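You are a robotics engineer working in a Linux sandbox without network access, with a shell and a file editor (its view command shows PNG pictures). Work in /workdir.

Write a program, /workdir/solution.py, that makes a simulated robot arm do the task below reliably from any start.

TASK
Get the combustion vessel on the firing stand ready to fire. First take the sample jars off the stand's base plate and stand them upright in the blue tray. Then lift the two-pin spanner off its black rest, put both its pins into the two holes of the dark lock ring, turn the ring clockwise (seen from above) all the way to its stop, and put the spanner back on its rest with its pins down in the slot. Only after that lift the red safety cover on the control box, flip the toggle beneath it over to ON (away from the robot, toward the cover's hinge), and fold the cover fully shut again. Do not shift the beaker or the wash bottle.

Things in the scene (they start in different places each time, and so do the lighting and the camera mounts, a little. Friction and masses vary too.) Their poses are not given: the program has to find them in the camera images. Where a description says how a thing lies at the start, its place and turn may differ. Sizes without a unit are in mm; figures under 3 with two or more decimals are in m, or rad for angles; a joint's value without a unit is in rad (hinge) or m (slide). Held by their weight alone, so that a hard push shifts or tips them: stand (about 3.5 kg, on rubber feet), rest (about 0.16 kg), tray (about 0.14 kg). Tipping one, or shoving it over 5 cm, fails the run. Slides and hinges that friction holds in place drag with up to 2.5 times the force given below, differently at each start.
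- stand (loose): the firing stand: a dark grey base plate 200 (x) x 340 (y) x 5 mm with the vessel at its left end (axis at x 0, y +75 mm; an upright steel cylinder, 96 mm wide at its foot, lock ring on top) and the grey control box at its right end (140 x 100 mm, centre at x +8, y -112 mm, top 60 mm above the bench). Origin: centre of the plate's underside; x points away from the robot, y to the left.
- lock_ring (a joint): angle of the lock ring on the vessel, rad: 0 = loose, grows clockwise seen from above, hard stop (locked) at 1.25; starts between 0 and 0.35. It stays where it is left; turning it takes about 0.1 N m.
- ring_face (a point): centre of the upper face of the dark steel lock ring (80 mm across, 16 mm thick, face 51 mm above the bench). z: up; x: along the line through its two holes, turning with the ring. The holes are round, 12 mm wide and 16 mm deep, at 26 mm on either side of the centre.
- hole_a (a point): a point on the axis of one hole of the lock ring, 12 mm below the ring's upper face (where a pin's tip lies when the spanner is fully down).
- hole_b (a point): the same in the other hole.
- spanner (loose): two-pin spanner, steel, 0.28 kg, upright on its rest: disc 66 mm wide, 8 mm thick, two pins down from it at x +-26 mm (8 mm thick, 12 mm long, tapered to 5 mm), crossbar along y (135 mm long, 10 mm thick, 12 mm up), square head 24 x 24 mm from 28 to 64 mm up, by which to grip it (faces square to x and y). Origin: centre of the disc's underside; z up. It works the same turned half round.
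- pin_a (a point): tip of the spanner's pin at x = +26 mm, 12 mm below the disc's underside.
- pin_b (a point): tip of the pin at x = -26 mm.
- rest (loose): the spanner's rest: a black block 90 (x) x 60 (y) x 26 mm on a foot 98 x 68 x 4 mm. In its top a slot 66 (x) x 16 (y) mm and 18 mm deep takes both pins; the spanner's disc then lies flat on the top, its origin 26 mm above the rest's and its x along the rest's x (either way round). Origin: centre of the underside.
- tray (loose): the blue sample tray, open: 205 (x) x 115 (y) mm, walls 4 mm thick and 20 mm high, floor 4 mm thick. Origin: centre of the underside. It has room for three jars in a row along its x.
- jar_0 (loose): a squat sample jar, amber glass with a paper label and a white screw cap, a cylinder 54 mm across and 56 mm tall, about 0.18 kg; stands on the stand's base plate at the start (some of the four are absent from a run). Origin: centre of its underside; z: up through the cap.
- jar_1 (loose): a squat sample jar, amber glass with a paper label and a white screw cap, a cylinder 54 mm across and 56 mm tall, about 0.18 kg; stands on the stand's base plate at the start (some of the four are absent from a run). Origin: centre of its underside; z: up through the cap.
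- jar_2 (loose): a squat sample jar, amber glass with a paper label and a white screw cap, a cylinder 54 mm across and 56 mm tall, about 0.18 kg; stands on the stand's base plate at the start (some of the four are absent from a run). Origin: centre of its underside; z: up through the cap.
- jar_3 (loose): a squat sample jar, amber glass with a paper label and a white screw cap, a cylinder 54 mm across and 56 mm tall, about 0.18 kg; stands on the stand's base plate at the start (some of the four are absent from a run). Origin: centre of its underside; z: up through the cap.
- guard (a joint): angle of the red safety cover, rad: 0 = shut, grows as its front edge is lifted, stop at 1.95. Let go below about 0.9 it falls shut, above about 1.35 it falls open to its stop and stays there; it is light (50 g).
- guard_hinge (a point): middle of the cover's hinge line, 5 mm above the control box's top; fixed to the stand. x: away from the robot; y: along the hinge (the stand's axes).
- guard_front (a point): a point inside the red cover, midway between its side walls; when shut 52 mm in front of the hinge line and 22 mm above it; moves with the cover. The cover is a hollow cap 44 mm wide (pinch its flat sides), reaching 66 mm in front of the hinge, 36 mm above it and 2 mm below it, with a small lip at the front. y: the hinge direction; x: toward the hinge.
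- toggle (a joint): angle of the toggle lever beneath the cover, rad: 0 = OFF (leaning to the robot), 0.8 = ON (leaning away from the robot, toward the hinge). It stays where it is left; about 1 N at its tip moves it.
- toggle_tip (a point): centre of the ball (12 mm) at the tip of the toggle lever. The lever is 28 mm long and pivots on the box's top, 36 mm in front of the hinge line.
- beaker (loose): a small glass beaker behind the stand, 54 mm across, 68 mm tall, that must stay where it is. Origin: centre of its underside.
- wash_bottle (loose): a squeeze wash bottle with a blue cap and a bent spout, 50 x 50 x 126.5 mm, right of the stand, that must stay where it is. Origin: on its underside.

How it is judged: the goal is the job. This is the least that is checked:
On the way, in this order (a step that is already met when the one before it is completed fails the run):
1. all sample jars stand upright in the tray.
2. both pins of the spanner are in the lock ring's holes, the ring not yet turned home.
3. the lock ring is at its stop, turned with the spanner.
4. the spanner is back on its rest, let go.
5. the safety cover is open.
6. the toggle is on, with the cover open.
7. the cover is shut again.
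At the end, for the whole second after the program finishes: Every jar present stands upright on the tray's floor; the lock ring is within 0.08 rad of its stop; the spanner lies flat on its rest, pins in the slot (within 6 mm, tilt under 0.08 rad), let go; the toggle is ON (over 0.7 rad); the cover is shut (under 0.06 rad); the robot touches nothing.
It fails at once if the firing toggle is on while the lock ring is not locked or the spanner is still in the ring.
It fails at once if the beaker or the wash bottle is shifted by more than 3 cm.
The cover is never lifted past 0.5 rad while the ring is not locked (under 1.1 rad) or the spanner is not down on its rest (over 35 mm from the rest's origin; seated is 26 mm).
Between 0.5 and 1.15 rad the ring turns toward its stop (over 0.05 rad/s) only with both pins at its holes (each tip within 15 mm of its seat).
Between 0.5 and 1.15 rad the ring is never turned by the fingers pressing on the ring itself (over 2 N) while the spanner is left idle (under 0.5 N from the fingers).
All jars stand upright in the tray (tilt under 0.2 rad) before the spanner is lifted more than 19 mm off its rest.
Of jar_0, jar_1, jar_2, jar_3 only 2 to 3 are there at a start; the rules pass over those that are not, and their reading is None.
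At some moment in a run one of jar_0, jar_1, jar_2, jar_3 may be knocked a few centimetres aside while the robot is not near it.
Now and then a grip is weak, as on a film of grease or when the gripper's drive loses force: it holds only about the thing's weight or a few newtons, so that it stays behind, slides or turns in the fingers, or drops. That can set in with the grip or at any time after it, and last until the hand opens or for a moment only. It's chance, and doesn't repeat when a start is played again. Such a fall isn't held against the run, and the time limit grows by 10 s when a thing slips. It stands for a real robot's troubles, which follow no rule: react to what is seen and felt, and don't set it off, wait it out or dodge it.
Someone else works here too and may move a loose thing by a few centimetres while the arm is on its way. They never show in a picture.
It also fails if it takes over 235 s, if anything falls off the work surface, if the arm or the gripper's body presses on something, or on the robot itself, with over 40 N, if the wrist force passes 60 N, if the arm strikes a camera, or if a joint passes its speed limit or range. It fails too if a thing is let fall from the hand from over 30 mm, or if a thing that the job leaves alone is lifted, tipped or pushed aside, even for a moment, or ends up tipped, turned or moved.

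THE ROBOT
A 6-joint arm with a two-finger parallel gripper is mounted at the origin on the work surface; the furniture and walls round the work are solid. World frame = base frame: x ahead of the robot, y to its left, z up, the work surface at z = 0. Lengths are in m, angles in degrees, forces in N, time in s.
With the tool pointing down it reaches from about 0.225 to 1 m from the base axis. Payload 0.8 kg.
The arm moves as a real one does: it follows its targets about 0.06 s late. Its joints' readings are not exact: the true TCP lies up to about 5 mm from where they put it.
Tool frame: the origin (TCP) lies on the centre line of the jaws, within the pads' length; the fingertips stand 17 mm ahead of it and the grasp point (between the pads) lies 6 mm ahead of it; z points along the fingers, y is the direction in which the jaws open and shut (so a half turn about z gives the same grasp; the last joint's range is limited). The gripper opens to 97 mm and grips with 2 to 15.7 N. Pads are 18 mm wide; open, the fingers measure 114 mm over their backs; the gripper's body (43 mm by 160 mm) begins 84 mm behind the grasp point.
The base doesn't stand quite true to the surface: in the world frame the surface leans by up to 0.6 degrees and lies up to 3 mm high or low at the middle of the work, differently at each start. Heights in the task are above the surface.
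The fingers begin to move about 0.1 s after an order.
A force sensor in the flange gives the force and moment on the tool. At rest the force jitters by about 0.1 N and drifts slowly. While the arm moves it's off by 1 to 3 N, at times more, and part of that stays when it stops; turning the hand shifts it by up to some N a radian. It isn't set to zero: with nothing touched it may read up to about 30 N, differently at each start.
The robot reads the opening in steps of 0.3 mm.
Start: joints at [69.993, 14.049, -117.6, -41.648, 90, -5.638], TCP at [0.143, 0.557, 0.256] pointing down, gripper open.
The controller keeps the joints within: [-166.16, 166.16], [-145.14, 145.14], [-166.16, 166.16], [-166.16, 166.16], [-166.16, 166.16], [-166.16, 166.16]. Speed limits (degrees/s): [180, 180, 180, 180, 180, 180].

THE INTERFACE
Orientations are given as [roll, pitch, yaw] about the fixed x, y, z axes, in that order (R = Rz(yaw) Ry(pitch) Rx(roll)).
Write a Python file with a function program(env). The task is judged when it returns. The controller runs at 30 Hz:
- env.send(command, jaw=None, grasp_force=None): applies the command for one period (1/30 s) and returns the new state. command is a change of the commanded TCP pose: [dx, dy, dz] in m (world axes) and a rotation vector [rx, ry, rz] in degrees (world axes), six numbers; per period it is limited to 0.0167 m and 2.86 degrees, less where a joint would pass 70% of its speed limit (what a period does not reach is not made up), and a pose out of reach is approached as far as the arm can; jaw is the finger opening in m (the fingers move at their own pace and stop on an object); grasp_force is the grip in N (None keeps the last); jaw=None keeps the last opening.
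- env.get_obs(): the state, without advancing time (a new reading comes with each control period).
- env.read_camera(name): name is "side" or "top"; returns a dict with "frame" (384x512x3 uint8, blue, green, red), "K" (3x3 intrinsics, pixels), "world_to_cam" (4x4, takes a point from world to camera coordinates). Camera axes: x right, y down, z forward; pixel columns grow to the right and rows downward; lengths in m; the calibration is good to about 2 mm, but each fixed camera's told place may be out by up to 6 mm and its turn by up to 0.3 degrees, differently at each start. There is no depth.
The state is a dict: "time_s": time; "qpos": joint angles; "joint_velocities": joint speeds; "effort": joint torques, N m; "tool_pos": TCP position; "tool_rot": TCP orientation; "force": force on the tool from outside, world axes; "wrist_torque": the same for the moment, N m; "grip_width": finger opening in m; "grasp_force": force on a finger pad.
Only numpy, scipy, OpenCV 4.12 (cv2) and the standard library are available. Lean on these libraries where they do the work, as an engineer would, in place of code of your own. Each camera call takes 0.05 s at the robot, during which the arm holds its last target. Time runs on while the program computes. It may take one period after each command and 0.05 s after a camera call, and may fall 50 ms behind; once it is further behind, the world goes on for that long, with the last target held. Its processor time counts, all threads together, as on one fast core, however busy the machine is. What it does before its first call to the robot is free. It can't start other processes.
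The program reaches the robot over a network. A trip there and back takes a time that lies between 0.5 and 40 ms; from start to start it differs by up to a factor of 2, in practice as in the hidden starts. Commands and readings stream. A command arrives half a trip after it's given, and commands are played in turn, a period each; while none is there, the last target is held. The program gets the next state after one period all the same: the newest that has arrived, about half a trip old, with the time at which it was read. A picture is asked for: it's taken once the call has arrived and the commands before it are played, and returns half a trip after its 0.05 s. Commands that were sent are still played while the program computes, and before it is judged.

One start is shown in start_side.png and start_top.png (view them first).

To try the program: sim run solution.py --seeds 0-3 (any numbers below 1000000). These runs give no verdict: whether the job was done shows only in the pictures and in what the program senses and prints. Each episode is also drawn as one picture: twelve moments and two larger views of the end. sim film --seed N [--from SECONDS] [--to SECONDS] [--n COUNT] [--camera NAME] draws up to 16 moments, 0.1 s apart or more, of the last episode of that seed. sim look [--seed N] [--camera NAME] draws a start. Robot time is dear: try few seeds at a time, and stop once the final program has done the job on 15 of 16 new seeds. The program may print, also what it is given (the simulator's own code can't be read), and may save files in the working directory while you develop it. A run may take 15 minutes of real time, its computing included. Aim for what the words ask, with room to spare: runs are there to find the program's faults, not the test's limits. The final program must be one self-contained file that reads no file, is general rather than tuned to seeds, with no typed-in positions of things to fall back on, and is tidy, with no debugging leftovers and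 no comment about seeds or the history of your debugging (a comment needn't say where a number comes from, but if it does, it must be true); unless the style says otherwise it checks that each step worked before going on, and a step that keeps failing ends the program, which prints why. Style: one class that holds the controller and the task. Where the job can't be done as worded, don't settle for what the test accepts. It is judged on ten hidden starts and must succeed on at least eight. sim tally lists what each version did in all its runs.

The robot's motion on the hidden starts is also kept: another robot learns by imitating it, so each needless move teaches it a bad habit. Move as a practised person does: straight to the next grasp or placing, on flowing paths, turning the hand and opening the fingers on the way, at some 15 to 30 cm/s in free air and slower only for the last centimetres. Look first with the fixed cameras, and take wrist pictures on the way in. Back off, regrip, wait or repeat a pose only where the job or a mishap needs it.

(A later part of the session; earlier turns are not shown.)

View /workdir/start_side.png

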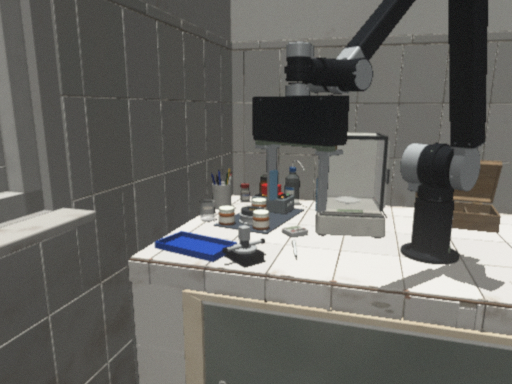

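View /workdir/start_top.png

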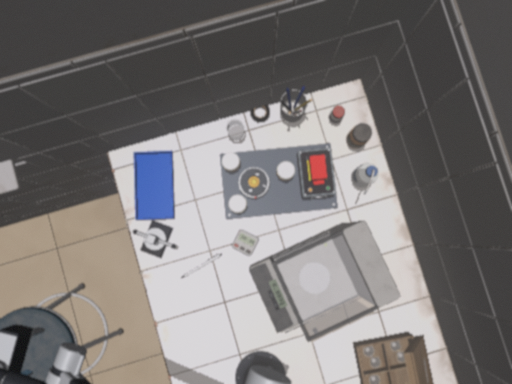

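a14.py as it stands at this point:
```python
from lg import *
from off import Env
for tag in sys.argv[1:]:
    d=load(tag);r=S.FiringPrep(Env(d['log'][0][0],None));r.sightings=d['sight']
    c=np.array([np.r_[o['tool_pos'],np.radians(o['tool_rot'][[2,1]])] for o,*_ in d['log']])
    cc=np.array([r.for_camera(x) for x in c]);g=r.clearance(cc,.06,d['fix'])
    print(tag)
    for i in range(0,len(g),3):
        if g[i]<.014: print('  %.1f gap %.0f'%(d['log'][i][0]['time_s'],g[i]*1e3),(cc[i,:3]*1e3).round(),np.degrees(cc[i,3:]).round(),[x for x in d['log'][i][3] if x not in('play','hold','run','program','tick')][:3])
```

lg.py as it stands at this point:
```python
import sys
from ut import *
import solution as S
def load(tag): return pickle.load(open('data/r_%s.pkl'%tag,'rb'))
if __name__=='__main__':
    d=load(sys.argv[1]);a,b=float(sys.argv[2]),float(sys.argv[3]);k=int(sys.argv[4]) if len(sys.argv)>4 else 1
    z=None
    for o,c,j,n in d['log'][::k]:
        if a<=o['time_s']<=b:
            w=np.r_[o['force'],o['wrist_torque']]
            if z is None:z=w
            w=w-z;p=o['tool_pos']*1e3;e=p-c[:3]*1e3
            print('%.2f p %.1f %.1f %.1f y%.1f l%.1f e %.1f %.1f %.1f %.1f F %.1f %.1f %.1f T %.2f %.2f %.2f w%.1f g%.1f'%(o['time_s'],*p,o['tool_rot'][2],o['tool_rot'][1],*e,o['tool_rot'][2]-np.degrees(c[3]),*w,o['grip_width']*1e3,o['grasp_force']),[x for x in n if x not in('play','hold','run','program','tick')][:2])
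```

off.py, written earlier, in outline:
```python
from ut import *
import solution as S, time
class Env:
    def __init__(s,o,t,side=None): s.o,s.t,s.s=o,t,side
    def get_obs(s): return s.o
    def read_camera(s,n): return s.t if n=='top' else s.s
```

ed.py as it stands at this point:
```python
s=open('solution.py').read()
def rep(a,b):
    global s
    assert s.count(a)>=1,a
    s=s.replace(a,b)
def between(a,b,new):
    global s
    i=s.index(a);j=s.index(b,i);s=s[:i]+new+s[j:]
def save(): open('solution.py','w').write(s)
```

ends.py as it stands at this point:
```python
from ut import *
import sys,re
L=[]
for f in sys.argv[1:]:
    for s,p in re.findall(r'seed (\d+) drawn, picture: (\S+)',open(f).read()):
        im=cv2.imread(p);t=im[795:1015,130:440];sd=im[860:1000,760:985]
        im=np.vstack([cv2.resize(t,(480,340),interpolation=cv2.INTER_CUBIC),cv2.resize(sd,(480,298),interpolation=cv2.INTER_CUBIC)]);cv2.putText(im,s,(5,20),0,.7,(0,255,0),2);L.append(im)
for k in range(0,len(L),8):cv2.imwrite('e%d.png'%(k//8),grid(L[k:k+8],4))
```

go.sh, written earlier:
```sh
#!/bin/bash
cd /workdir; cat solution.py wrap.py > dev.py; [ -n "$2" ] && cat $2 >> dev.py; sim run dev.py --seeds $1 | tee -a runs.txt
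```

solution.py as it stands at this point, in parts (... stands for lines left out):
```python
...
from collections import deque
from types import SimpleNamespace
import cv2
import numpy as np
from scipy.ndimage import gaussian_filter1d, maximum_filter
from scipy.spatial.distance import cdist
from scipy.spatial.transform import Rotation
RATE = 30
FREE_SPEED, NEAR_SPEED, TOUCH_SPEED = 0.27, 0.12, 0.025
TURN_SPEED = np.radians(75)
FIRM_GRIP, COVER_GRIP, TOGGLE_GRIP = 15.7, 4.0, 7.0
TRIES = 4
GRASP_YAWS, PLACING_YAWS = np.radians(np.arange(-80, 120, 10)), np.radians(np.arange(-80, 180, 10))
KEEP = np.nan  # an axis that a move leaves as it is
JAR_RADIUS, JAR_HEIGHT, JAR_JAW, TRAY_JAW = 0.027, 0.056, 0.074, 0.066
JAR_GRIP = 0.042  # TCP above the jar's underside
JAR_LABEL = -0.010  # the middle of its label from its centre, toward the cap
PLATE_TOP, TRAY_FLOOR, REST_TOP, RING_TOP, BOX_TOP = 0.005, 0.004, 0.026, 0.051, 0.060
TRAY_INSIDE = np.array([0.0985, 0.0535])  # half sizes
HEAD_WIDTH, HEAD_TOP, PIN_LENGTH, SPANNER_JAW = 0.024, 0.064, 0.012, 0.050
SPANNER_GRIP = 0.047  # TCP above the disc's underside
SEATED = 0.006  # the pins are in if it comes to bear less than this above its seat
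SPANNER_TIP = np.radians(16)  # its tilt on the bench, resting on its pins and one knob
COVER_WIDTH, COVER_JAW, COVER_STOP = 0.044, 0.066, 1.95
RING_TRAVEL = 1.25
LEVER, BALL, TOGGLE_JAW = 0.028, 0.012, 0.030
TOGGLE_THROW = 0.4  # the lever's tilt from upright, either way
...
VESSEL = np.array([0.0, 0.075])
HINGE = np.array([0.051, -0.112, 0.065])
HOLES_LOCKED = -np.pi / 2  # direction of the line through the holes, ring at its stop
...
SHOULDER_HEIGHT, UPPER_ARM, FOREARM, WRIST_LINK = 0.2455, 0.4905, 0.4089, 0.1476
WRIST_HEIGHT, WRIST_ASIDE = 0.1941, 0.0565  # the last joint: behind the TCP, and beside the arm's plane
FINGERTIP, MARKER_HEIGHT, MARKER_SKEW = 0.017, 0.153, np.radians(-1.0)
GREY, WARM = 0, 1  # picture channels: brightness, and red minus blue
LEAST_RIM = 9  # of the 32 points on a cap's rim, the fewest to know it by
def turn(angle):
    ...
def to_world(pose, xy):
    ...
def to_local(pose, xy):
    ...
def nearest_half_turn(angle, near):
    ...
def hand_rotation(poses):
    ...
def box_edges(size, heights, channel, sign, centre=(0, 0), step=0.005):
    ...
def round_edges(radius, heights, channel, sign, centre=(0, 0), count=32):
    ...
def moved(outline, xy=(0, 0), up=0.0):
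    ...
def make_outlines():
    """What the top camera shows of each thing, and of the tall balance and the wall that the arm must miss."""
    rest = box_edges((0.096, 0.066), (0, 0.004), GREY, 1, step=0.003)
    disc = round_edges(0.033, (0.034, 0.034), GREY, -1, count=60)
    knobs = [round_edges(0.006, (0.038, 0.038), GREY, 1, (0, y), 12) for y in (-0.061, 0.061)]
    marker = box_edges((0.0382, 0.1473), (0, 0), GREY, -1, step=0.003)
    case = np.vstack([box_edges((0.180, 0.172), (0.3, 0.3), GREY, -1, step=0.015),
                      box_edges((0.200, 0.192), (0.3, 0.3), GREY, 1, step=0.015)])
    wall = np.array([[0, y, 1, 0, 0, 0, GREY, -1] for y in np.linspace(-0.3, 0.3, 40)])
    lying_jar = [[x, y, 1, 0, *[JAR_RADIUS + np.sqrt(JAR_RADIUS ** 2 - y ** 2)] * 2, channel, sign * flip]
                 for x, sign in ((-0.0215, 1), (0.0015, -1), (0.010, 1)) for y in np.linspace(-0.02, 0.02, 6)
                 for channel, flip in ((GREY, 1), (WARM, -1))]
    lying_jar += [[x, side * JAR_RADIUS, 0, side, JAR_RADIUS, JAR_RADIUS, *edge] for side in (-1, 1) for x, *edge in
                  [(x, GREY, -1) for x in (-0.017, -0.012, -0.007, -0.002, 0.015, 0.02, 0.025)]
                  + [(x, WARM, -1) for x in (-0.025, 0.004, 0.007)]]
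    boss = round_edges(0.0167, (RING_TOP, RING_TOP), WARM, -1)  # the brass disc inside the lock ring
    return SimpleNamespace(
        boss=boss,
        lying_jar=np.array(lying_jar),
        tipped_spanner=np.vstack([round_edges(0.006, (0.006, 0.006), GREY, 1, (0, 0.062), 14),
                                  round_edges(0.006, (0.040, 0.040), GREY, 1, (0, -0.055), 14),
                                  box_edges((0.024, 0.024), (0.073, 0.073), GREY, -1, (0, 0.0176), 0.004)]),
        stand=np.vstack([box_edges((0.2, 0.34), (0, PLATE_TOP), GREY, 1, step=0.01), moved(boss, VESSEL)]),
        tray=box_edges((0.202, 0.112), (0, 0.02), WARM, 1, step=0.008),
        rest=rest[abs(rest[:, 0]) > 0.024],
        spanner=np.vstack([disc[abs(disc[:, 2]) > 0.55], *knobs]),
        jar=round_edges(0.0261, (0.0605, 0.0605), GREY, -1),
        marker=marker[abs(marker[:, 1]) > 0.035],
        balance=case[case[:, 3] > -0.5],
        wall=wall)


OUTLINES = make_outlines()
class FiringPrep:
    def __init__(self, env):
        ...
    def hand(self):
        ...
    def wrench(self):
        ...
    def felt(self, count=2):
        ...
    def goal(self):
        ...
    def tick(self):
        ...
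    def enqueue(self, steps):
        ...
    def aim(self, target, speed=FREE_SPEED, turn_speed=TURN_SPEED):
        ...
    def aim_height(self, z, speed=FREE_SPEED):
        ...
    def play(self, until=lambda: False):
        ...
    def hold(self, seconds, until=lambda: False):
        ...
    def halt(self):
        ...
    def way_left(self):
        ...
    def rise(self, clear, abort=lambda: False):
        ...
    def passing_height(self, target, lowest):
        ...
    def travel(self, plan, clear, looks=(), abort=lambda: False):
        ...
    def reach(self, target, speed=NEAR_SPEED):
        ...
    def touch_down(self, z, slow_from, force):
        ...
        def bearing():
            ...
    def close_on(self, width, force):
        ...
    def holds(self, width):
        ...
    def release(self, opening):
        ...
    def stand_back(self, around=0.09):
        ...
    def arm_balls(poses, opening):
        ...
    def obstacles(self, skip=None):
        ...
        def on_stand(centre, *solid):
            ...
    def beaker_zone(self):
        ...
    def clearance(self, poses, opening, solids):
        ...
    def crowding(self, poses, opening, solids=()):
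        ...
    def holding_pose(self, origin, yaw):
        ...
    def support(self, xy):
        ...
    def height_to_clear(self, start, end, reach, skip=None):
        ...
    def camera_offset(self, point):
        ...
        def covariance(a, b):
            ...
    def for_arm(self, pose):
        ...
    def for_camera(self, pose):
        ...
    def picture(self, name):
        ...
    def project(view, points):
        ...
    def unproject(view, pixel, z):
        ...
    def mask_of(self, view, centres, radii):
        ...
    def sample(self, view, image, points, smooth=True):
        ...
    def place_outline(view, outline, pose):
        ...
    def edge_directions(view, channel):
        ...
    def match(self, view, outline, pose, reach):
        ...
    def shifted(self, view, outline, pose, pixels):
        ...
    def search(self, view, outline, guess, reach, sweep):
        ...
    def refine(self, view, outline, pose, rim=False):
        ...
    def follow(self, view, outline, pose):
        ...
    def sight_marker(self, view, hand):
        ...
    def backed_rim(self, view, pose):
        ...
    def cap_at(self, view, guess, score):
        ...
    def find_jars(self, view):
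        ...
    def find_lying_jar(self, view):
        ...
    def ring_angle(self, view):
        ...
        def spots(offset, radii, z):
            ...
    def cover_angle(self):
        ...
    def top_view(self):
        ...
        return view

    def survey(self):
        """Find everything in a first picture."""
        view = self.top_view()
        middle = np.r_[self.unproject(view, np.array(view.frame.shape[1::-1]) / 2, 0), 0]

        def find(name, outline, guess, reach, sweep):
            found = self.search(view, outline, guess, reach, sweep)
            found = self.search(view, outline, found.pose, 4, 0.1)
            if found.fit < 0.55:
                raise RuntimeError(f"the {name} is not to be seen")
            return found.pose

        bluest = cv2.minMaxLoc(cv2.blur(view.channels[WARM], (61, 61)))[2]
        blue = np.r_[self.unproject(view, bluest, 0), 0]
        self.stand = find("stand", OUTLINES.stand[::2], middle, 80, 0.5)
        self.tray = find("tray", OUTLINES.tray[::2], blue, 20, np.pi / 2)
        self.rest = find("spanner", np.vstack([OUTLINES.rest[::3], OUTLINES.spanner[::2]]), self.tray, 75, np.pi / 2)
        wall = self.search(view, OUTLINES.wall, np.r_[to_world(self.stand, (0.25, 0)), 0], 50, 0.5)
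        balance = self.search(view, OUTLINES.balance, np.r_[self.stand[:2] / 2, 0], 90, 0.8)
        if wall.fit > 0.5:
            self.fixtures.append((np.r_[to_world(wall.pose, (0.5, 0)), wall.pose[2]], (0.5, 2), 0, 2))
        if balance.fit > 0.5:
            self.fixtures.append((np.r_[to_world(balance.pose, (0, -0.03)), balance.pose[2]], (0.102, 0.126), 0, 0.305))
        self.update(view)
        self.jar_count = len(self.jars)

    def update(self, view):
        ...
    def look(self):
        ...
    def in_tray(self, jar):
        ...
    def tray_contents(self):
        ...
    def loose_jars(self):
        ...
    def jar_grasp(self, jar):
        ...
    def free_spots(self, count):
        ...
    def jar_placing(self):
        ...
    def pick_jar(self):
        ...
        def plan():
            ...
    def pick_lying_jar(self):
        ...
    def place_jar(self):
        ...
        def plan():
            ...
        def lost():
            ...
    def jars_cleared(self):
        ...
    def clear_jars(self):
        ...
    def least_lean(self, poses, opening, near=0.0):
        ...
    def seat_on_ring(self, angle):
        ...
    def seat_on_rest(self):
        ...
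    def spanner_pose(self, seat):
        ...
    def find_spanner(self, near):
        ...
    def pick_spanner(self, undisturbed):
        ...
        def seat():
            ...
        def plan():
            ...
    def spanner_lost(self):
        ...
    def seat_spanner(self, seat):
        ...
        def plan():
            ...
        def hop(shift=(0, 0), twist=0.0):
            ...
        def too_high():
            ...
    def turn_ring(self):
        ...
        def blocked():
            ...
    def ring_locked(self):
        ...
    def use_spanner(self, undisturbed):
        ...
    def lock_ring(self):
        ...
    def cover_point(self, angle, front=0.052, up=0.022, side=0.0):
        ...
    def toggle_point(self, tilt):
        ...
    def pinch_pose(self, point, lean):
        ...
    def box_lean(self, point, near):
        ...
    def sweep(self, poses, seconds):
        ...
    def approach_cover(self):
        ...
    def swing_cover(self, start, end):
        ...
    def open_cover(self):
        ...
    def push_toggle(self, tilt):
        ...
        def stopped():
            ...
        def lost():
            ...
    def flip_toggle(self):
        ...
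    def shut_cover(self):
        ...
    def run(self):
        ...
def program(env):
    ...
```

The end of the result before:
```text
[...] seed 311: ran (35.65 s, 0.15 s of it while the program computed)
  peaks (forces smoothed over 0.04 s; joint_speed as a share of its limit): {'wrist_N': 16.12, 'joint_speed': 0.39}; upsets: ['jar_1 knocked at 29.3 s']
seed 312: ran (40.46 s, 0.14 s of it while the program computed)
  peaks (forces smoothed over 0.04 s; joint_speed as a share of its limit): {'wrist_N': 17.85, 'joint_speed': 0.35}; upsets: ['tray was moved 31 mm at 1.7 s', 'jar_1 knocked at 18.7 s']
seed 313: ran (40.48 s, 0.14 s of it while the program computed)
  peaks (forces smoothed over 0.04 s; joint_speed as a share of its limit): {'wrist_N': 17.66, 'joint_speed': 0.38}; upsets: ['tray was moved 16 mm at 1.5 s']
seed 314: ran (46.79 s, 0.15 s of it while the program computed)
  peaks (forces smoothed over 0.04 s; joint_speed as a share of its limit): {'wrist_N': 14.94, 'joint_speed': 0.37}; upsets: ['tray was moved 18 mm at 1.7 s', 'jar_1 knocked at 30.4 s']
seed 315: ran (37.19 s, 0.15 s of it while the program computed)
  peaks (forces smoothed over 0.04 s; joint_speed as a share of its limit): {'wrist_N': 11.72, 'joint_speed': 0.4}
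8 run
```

```bash
cd /workdir && md5sum solution.py; grep "seed 302 drawn" f1.txt; cp $(grep "seed 302 drawn" f1.txt | awk '{print $NF}') p302.png; ./go.sh 302 | tee o.txt; T=$(grep -o 'log [0-9]*' o.txt | cut -d' ' -f2); python3 a14.py $T; python3 - <<E
import pickle,glob,numpy as np
d=pickle.load(open('data/r_$T.pkl','rb'));print(d['fix'],d['pics'][0]['stand'])
B=np.array([f[0] for fn in glob.glob('data/r_22*.pkl') for f in pickle.load(open(fn,'rb'))['fix'] if f[3]==.305]);print(len(B),np.median(B,0),B.min(0),B.max(0))
E
```

View /workdir/p302.png

```text
f91426083b8e57c8e75c95a81fc0ec17  solution.py
seed 302 drawn, picture: /workdir/pics/film_98_302.png
seed 302: stopped at 32.90 s: the arm or the gripper's body pressed on something with over 40 N (arm forearm on balance_c11) (32.9 s, 0.12 s of it while the program computed)
  peaks (forces smoothed over 0.04 s; joint_speed as a share of its limit): {'wrist_N': 18.49, 'joint_speed': 0.37}; upsets: ['tray was moved 35 mm at 1.5 s']
  printed:
    log 226031627
seed 302 drawn, picture: /workdir/pics/film_107_302.png
1 run
226031627
[(array([0., 0., 0.]), (0, 0), 0.1, 0.3), (array([1.25214715, 0.27851363, 0.2632871 ]), (0.5, 2), 0, 2)] [ 0.60040089 -0.04418616  0.15513419]
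35 [ 0.30453096 -0.18990962  0.40296957] [ 0.29614114 -0.19743412  0.39874337] [ 0.33094017 -0.17539559  0.40980011]
```

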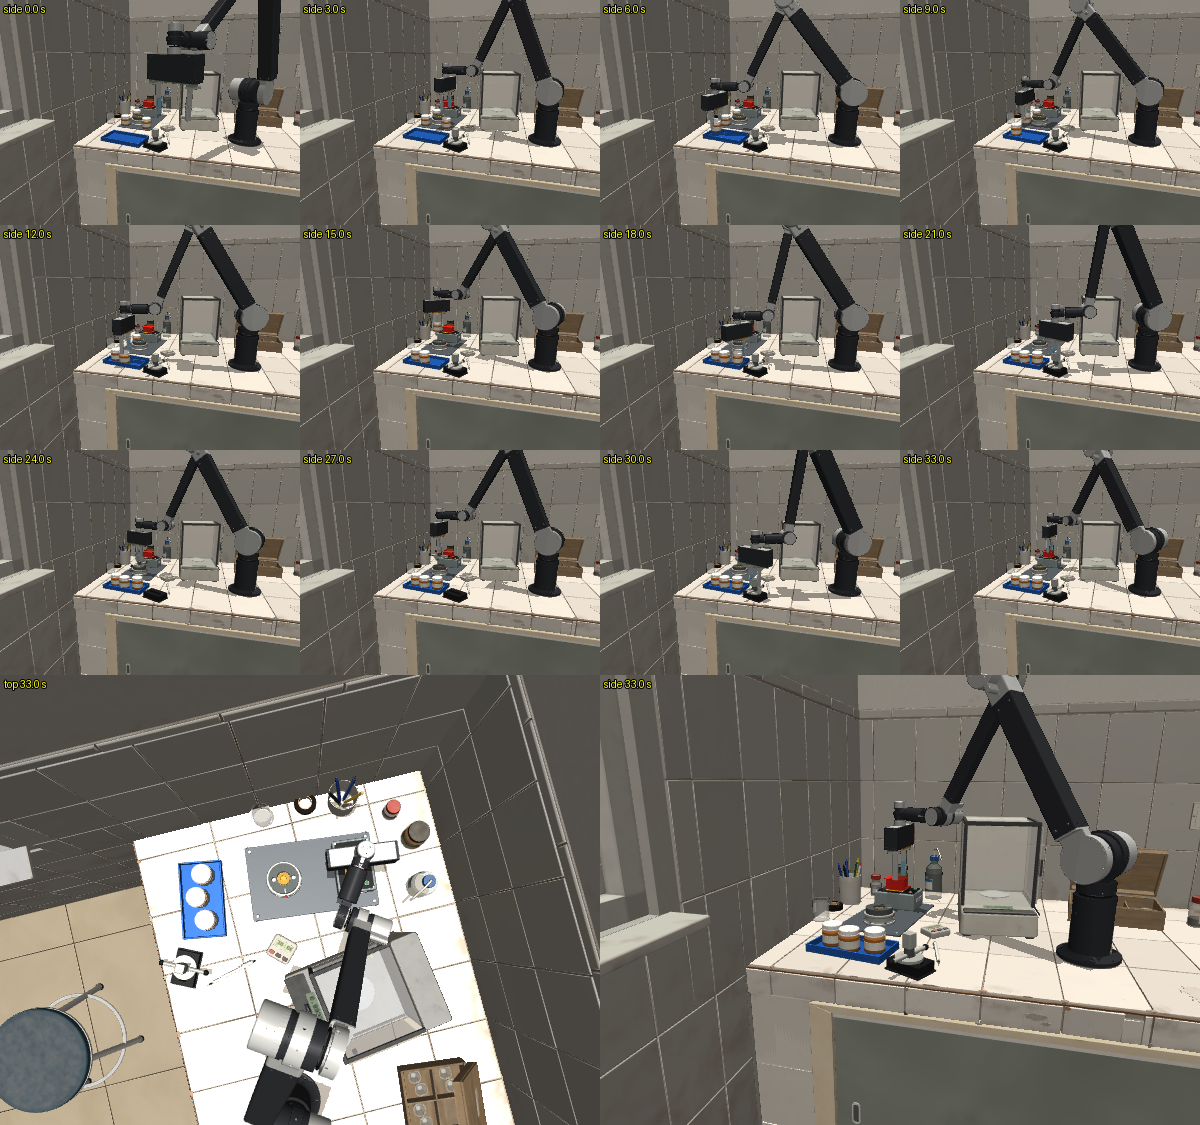

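```bash
cd /workdir && cat > a28.py <<'E'
from lg import *
from off import Env
import glob
X=[('g%d'%i,d['obs'],d['top'][0]) for i,d in enumerate(starts())];seen=set()
for fn in sorted(glob.glob('data/r_22*.pkl')):
    p=pickle.load(open(fn,'rb'))['pics'][0];k=tuple(p['stand'].round(2))
    if k not in seen: seen.add(k);X.append((fn[7:16],p['obs'],p['cam']))
if __name__=='__main__':
  rows=[];L=[]
  for tag,o,c in X:
    r=S.FiringPrep(Env(o,c));r.survey();v=r.view;O=S.OUTLINES
    b=r.search(v,O.balance,np.r_[r.stand[:2]/2,0],90,.8);w=r.search(v,O.wall,np.r_[S.to_world(r.stand,(.25,0)),0],50,.5)
    rows.append((b.fit,tag,b.pose.round(3),'sc %.2f'%r.match(v,O.balance,b.pose,1).max(),'wall %.2f'%w.fit,round(float(w.pose[:2]@S.turn(w.pose[2])[:,0]),3),round(w.pose[2],3)))
    im=cv2.resize(v.frame,None,fx=3,fy=3,interpolation=cv2.INTER_CUBIC)
    for u in r.project(v,r.place_outline(v,O.balance,b.pose)[0]): cv2.circle(im,tuple(np.rint((u+.5)*3-.5).astype(int)),2,(0,0,255),-1)
    L.append((b.fit,im[560:1060,690:1190]))
  rows.sort(key=lambda x:x[0])
  for x in rows[:10]+rows[-2:]:print('%.2f'%x[0],*x[1:])
  print(len(rows),sorted(x[4] for x in rows)[:4],min(x[5] for x in rows),max(x[5] for x in rows),min(x[3] for x in rows))
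  L.sort(key=lambda x:x[0]);cv2.imwrite('t.png',np.hstack([x[1] for x in L[:2]+L[-1:]]))
E
python3 a28.py
```

View /workdir/t.png

```text
0.47 226031627 [ 0.3   -0.167  0.412] sc 0.61 wall 0.75 0.782 0.266
0.60 g4 [ 0.291 -0.165  0.404] sc 0.61 wall 0.75 0.774 0.257
0.63 g1 [ 0.294 -0.155  0.401] sc 0.59 wall 0.70 0.772 0.261
0.63 g2 [ 0.293 -0.167  0.404] sc 0.62 wall 0.75 0.773 0.265
0.63 g5 [ 0.292 -0.158  0.399] sc 0.56 wall 0.65 0.77 0.256
0.63 g9 [ 0.304 -0.158  0.401] sc 0.57 wall 0.70 0.782 0.259
0.63 g12 [ 0.293 -0.156  0.398] sc 0.62 wall 0.75 0.778 0.258
0.63 g13 [ 0.3   -0.16   0.401] sc 0.55 wall 0.72 0.78 0.259
0.63 220349544 [ 0.29  -0.156  0.401] sc 0.57 wall 0.75 0.769 0.255
0.63 220349647 [ 0.289 -0.157  0.406] sc 0.62 wall 0.82 0.772 0.261
0.67 220808348 [ 0.289 -0.164  0.408] sc 0.57 wall 0.68 0.774 0.26
0.67 221611303 [ 0.293 -0.163  0.403] sc 0.60 wall 0.75 0.785 0.261
40 ['wall 0.57', 'wall 0.65', 'wall 0.68', 'wall 0.68'] 0.765 0.785 sc 0.44
```

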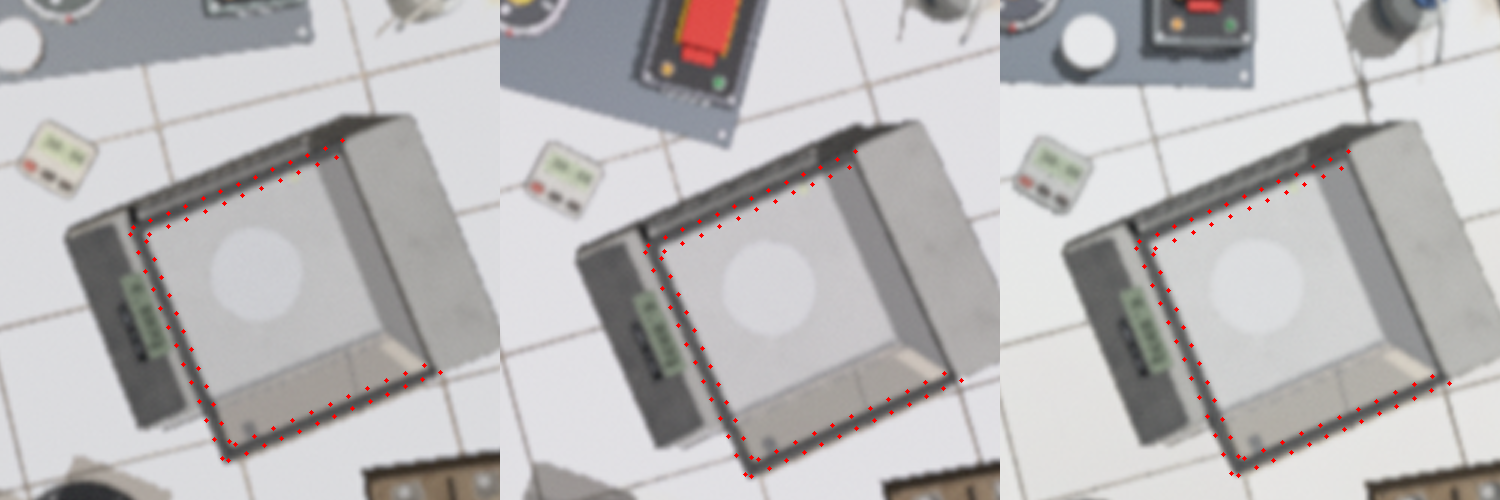

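```bash
cd /workdir && cat > a29.py <<'E'
from a28 import *
V=[]
for tag,o,c in X:
    r=S.FiringPrep(Env(o,c));r.survey();V.append((tag,r,r.view))
for a,b in ((.180,.200),(.184,.204),(.186,.204),(.188,.206),(.190,.208),(.192,.21)):
    case=np.vstack([S.box_edges((a,.172),(.3,.3),0,-1,step=.015),S.box_edges((b,.192),(.3,.3),0,1,step=.015)]);O=case[case[:,3]>-.5]
    F=[]
    for tag,r,v in V:
        f=r.search(v,O,np.r_[r.stand[:2]/2,0],90,.8);f=r.search(v,O,f.pose,4,.1);F.append(np.r_[f.fit,f.pose])
    F=np.array(F);print(a,b,np.sort(F[:,0])[[0,1,2,20]].round(2),F[:,1:].min(0).round(3),np.median(F[:,1:],0).round(3),F[:,1:].max(0).round(3))
F=[]
for tag,r,v in V:
    f=r.search(v,S.OUTLINES.wall,np.r_[S.to_world(r.stand,(.25,0)),0],50,.5);F.append(f.fit)
print(np.sort(F)[:8])
E
python3 a29.py
```

```text
0.18 0.2 [0.4  0.62 0.62 0.63] [ 0.284 -0.171  0.398] [ 0.293 -0.163  0.404] [ 0.319 -0.148  0.41 ]
0.184 0.204 [0.61 0.64 0.64 0.82] [ 0.284 -0.171  0.398] [ 0.291 -0.163  0.404] [ 0.301 -0.153  0.409]
0.186 0.204 [0.65 0.72 0.73 0.85] [ 0.284 -0.171  0.397] [ 0.291 -0.163  0.403] [ 0.301 -0.153  0.407]
0.188 0.206 [0.85 0.88 0.88 0.95] [ 0.284 -0.171  0.399] [ 0.291 -0.163  0.403] [ 0.301 -0.153  0.411]
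0.19 0.208 [0.71 0.71 0.72 0.85] [ 0.284 -0.171  0.396] [ 0.291 -0.163  0.404] [ 0.3   -0.153  0.411]
0.192 0.21 [0.52 0.59 0.6  0.67] [ 0.285 -0.171  0.398] [ 0.292 -0.163  0.404] [ 0.301 -0.153  0.412]
[0.575 0.65  0.675 0.675 0.675 0.675 0.7   0.7  ]
```

```bash
cd /workdir && cat > e11.py <<'E'
from ed import *
rep('(0.180, 0.172)','(0.188, 0.172)');rep('(0.200, 0.192)','(0.206, 0.192)')
rep('def find(name, outline, guess, reach, sweep):','def find(name, outline, guess, reach, sweep, least_fit=0.55):')
rep('if found.fit < 0.55:','if found.fit < least_fit:')
between('''        wall = self.search(view, OUTLINES.wall''','''        self.update(view)
        self.jar_count''','''        wall = find("wall", OUTLINES.wall, np.r_[to_world(self.stand, (0.25, 0)), 0], 50, 0.5, least_fit=0.35)
        balance = find("balance", OUTLINES.balance, np.r_[self.stand[:2] / 2, 0], 90, 0.8)
        self.fixtures += [(np.r_[to_world(wall, (0.5, 0)), wall[2]], (0.5, 2), 0, 2),
                          (np.r_[to_world(balance, (0, -0.03)), balance[2]], (0.103, 0.126), 0, 0.305)]
''')
save()
E
python3 e11.py; awk 'length>120{print FNR": "length}' solution.py; cat > a30.py <<'E'
from a28 import *
F=[];srch=S.FiringPrep.search
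for tag,o,c in X:
    r=S.FiringPrep(Env(o,c));fits=[]
    def s(*a):
        f=srch(r,*a);fits.append(f.fit);return f
    r.search=s;r.survey();w,b=r.fixtures[1][0],r.fixtures[2][0];F.append([*fits[1:10:2],w[:2]@S.turn(w[2])[:,0]-.5,w[2],*b])
F=np.array(F);print('stand tray rest wall balance | wall d,yaw | balance');print(F.min(0).round(3));print(np.median(F,0).round(3));print(F.max(0).round(3))
E
python3 a30.py
```

```text
stand tray rest wall balance | wall d,yaw | balance
[ 0.8    0.692  0.796  0.55   0.84   0.765  0.255  0.296 -0.199  0.399]
[ 0.929  0.974  0.926  0.75   0.94   0.775  0.261  0.303 -0.19   0.403]
[ 1.     1.     0.981  0.9    0.973  0.785  0.269  0.312 -0.18   0.41 ]
```

```bash
cd /workdir && md5sum solution.py; sim run solution.py --seeds 302 | tee f0.txt | grep -v drawn; grep -qi stopped f0.txt || sim run solution.py --seeds 400-407 | tee f1.txt | grep -v drawn
```

```text
d71433109418131cdb9a3d617daa5630  solution.py
seed 302: ran (41.63 s, 0.13 s of it while the program computed)
  peaks (forces smoothed over 0.04 s; joint_speed as a share of its limit): {'wrist_N': 18.4, 'joint_speed': 0.37}; upsets: ['tray was moved 35 mm at 1.5 s']
1 run
seed 400: ran (34.33 s, 0.15 s of it while the program computed)
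  peaks (forces smoothed over 0.04 s; joint_speed as a share of its limit): {'wrist_N': 15.25, 'joint_speed': 0.36}
seed 401: ran (40.02 s, 0.16 s of it while the program computed)
  peaks (forces smoothed over 0.04 s; joint_speed as a share of its limit): {'wrist_N': 15.23, 'joint_speed': 0.48}; upsets: ['tray was moved 19 mm at 1.4 s']
seed 402: ran (42.68 s, 0.27 s of it while the program computed)
  peaks (forces smoothed over 0.04 s; joint_speed as a share of its limit): {'wrist_N': 16.3, 'joint_speed': 0.47}; upsets: ['tray was moved 20 mm at 1.6 s']
seed 403: ran (37.86 s, 0.16 s of it while the program computed)
  peaks (forces smoothed over 0.04 s; joint_speed as a share of its limit): {'wrist_N': 13.85, 'joint_speed': 0.49}; upsets: ['tray was moved 28 mm at 1.3 s', 'jar_1 knocked at 8.8 s']
seed 404: ran (37.16 s, 0.12 s of it while the program computed)
  peaks (forces smoothed over 0.04 s; joint_speed as a share of its limit): {'wrist_N': 12.93, 'joint_speed': 0.4}; upsets: ['tray was moved 27 mm at 2.4 s']
seed 405: ran (36.95 s, 0.12 s of it while the program computed)
  peaks (forces smoothed over 0.04 s; joint_speed as a share of its limit): {'wrist_N': 21.27, 'joint_speed': 0.4}
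seed 406: ran (38.0 s, 0.13 s of it while the program computed)
  peaks (forces smoothed over 0.04 s; joint_speed as a share of its limit): {'wrist_N': 14.38, 'joint_speed': 0.29}; upsets: ['jar_2 knocked at 19.4 s']
seed 407: ran (42.55 s, 0.15 s of it while the program computed)
  peaks (forces smoothed over 0.04 s; joint_speed as a share of its limit): {'wrist_N': 15.88, 'joint_speed': 0.43}; upsets: ['jar_2 knocked at 37.2 s']
8 run
```

```bash
cd /workdir && sim run solution.py --seeds 408-415 | tee f2.txt | grep -v drawn; python3 ends.py f1.txt f2.txt f0.txt; sim tally | tail -6; md5sum solution.py; grep -n -i -e 'seed' -e 'debug' -e 'open(' -e 'print' solution.py
```

View /workdir/e0.png

View /workdir/e1.png

```text
seed 408: ran (34.66 s, 0.08 s of it while the program computed)
  peaks (forces smoothed over 0.04 s; joint_speed as a share of its limit): {'wrist_N': 16.95, 'joint_speed': 0.37}; upsets: ['tray was moved 26 mm at 1.4 s', 'jar_0 knocked at 28.8 s']
seed 409: ran (37.02 s, 0.16 s of it while the program computed)
  peaks (forces smoothed over 0.04 s; joint_speed as a share of its limit): {'wrist_N': 12.51, 'joint_speed': 0.47}
seed 410: ran (39.44 s, 0.17 s of it while the program computed)
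  peaks (forces smoothed over 0.04 s; joint_speed as a share of its limit): {'wrist_N': 15.24, 'joint_speed': 0.35}
seed 411: ran (45.04 s, 0.18 s of it while the program computed)
  peaks (forces smoothed over 0.04 s; joint_speed as a share of its limit): {'wrist_N': 12.8, 'joint_speed': 0.45}; upsets: ['tray was moved 29 mm at 1.6 s', 'jar_1 knocked at 15.0 s']
seed 412: ran (39.98 s, 0.2 s of it while the program computed)
  peaks (forces smoothed over 0.04 s; joint_speed as a share of its limit): {'wrist_N': 16.35, 'joint_speed': 0.39}; upsets: ['jar_1 knocked at 13.8 s']
seed 413: ran (41.27 s, 0.09 s of it while the program computed)
  peaks (forces smoothed over 0.04 s; joint_speed as a share of its limit): {'wrist_N': 15.08, 'joint_speed': 0.38}; upsets: ['tray was moved 29 mm at 1.8 s']
seed 414: ran (42.41 s, 0.16 s of it while the program computed)
  peaks (forces smoothed over 0.04 s; joint_speed as a share of its limit): {'wrist_N': 17.74, 'joint_speed': 0.39}; upsets: ['jar_0 knocked at 32.9 s']
seed 415: ran (40.8 s, 0.15 s of it while the program computed)
  peaks (forces smoothed over 0.04 s; joint_speed as a share of its limit): {'wrist_N': 18.11, 'joint_speed': 0.37}; upsets: ['jar_3 knocked at 24.3 s']
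8 run
version 17, dev.py: 3 runs, on seeds 21,23,28; peak wrist force 18 N, highest fall 44 mm, largest shift of a thing to be left alone 0 mm
version 18, dev.py: 2 runs, on seeds 100,202; peak wrist force 14 N, highest fall 0 mm, largest shift of a thing to be left alone 0 mm
version 19, solution.py: 16 runs, on seeds 200-215; peak wrist force 20 N, highest fall 0 mm, largest shift of a thing to be left alone 0 mm
version 20, solution.py: 17 runs, on seeds 202,300-315; peak wrist force 18 N, highest fall 0 mm, largest shift of a thing to be left alone 0 mm
version 21, dev.py: 1 runs, on seeds 302; peak wrist force 18 N, highest fall 0 mm, largest shift of a thing to be left alone 0 mm
version 22, solution.py as it stands: 17 runs, on seeds 302,400-415; peak wrist force 21 N, highest fall 1 mm, largest shift of a thing to be left alone 0 mm
d71433109418131cdb9a3d617daa5630  solution.py
1215:        print("Stopped:", reason)
```

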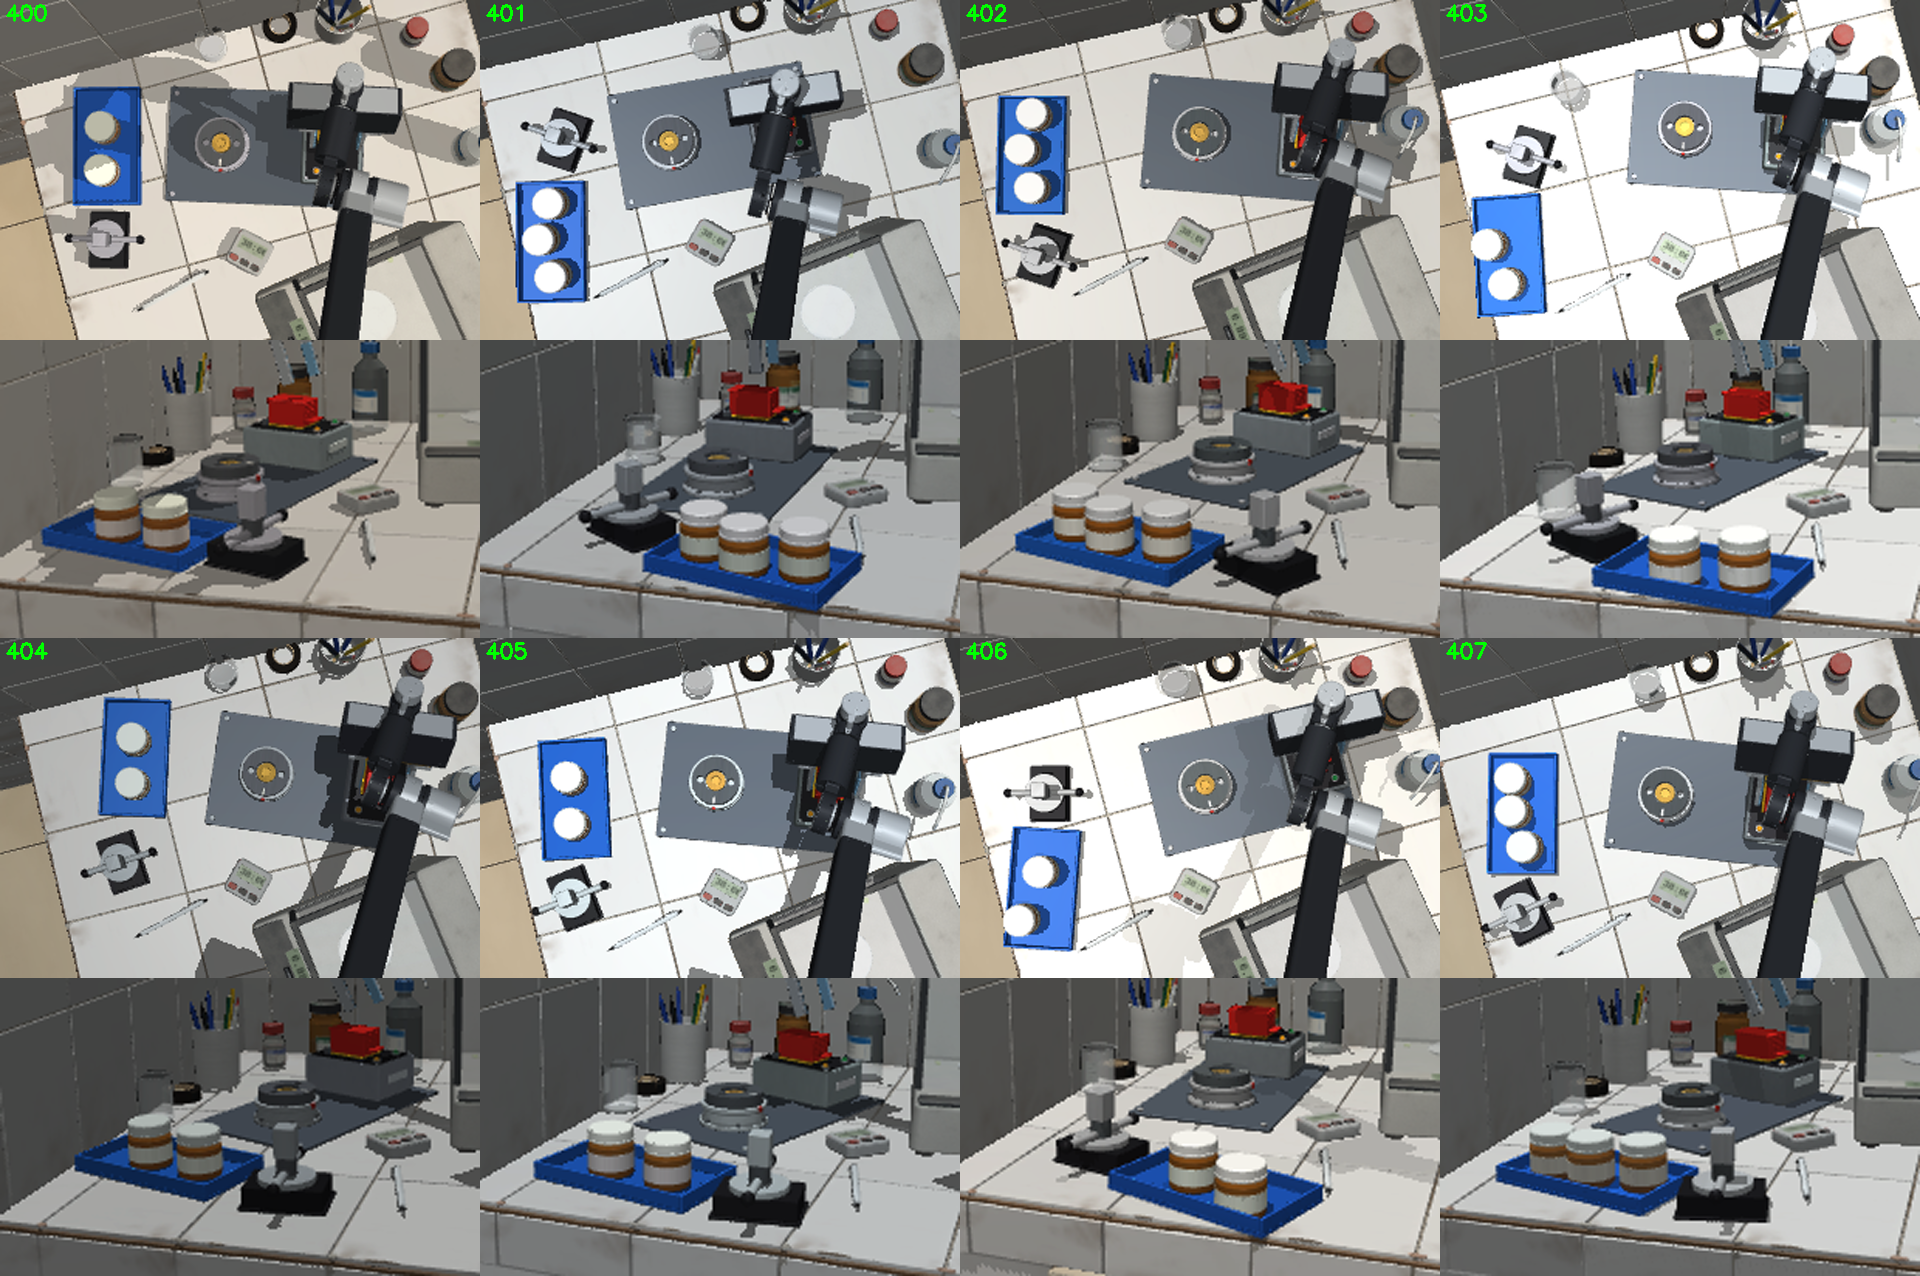

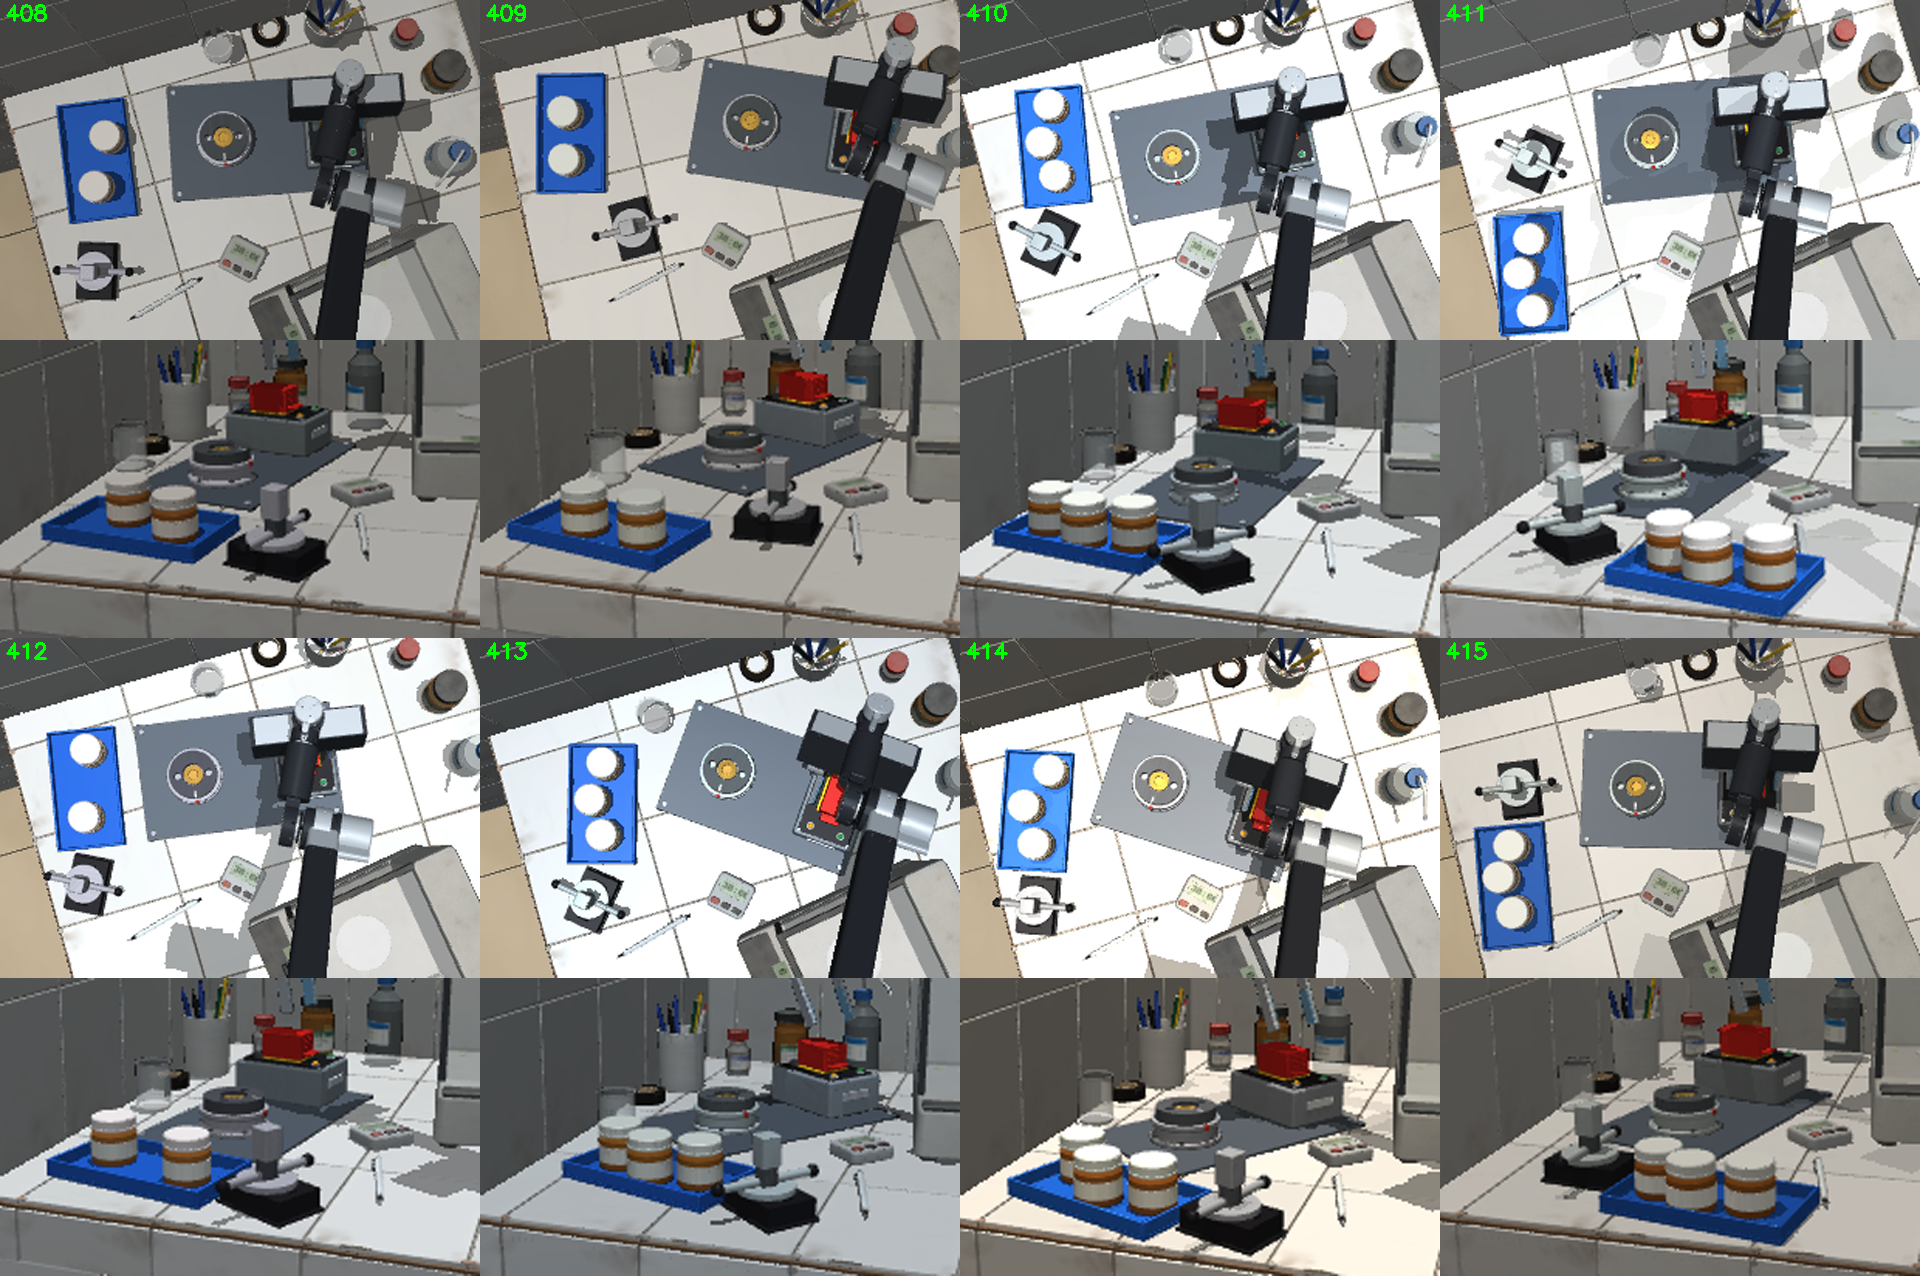

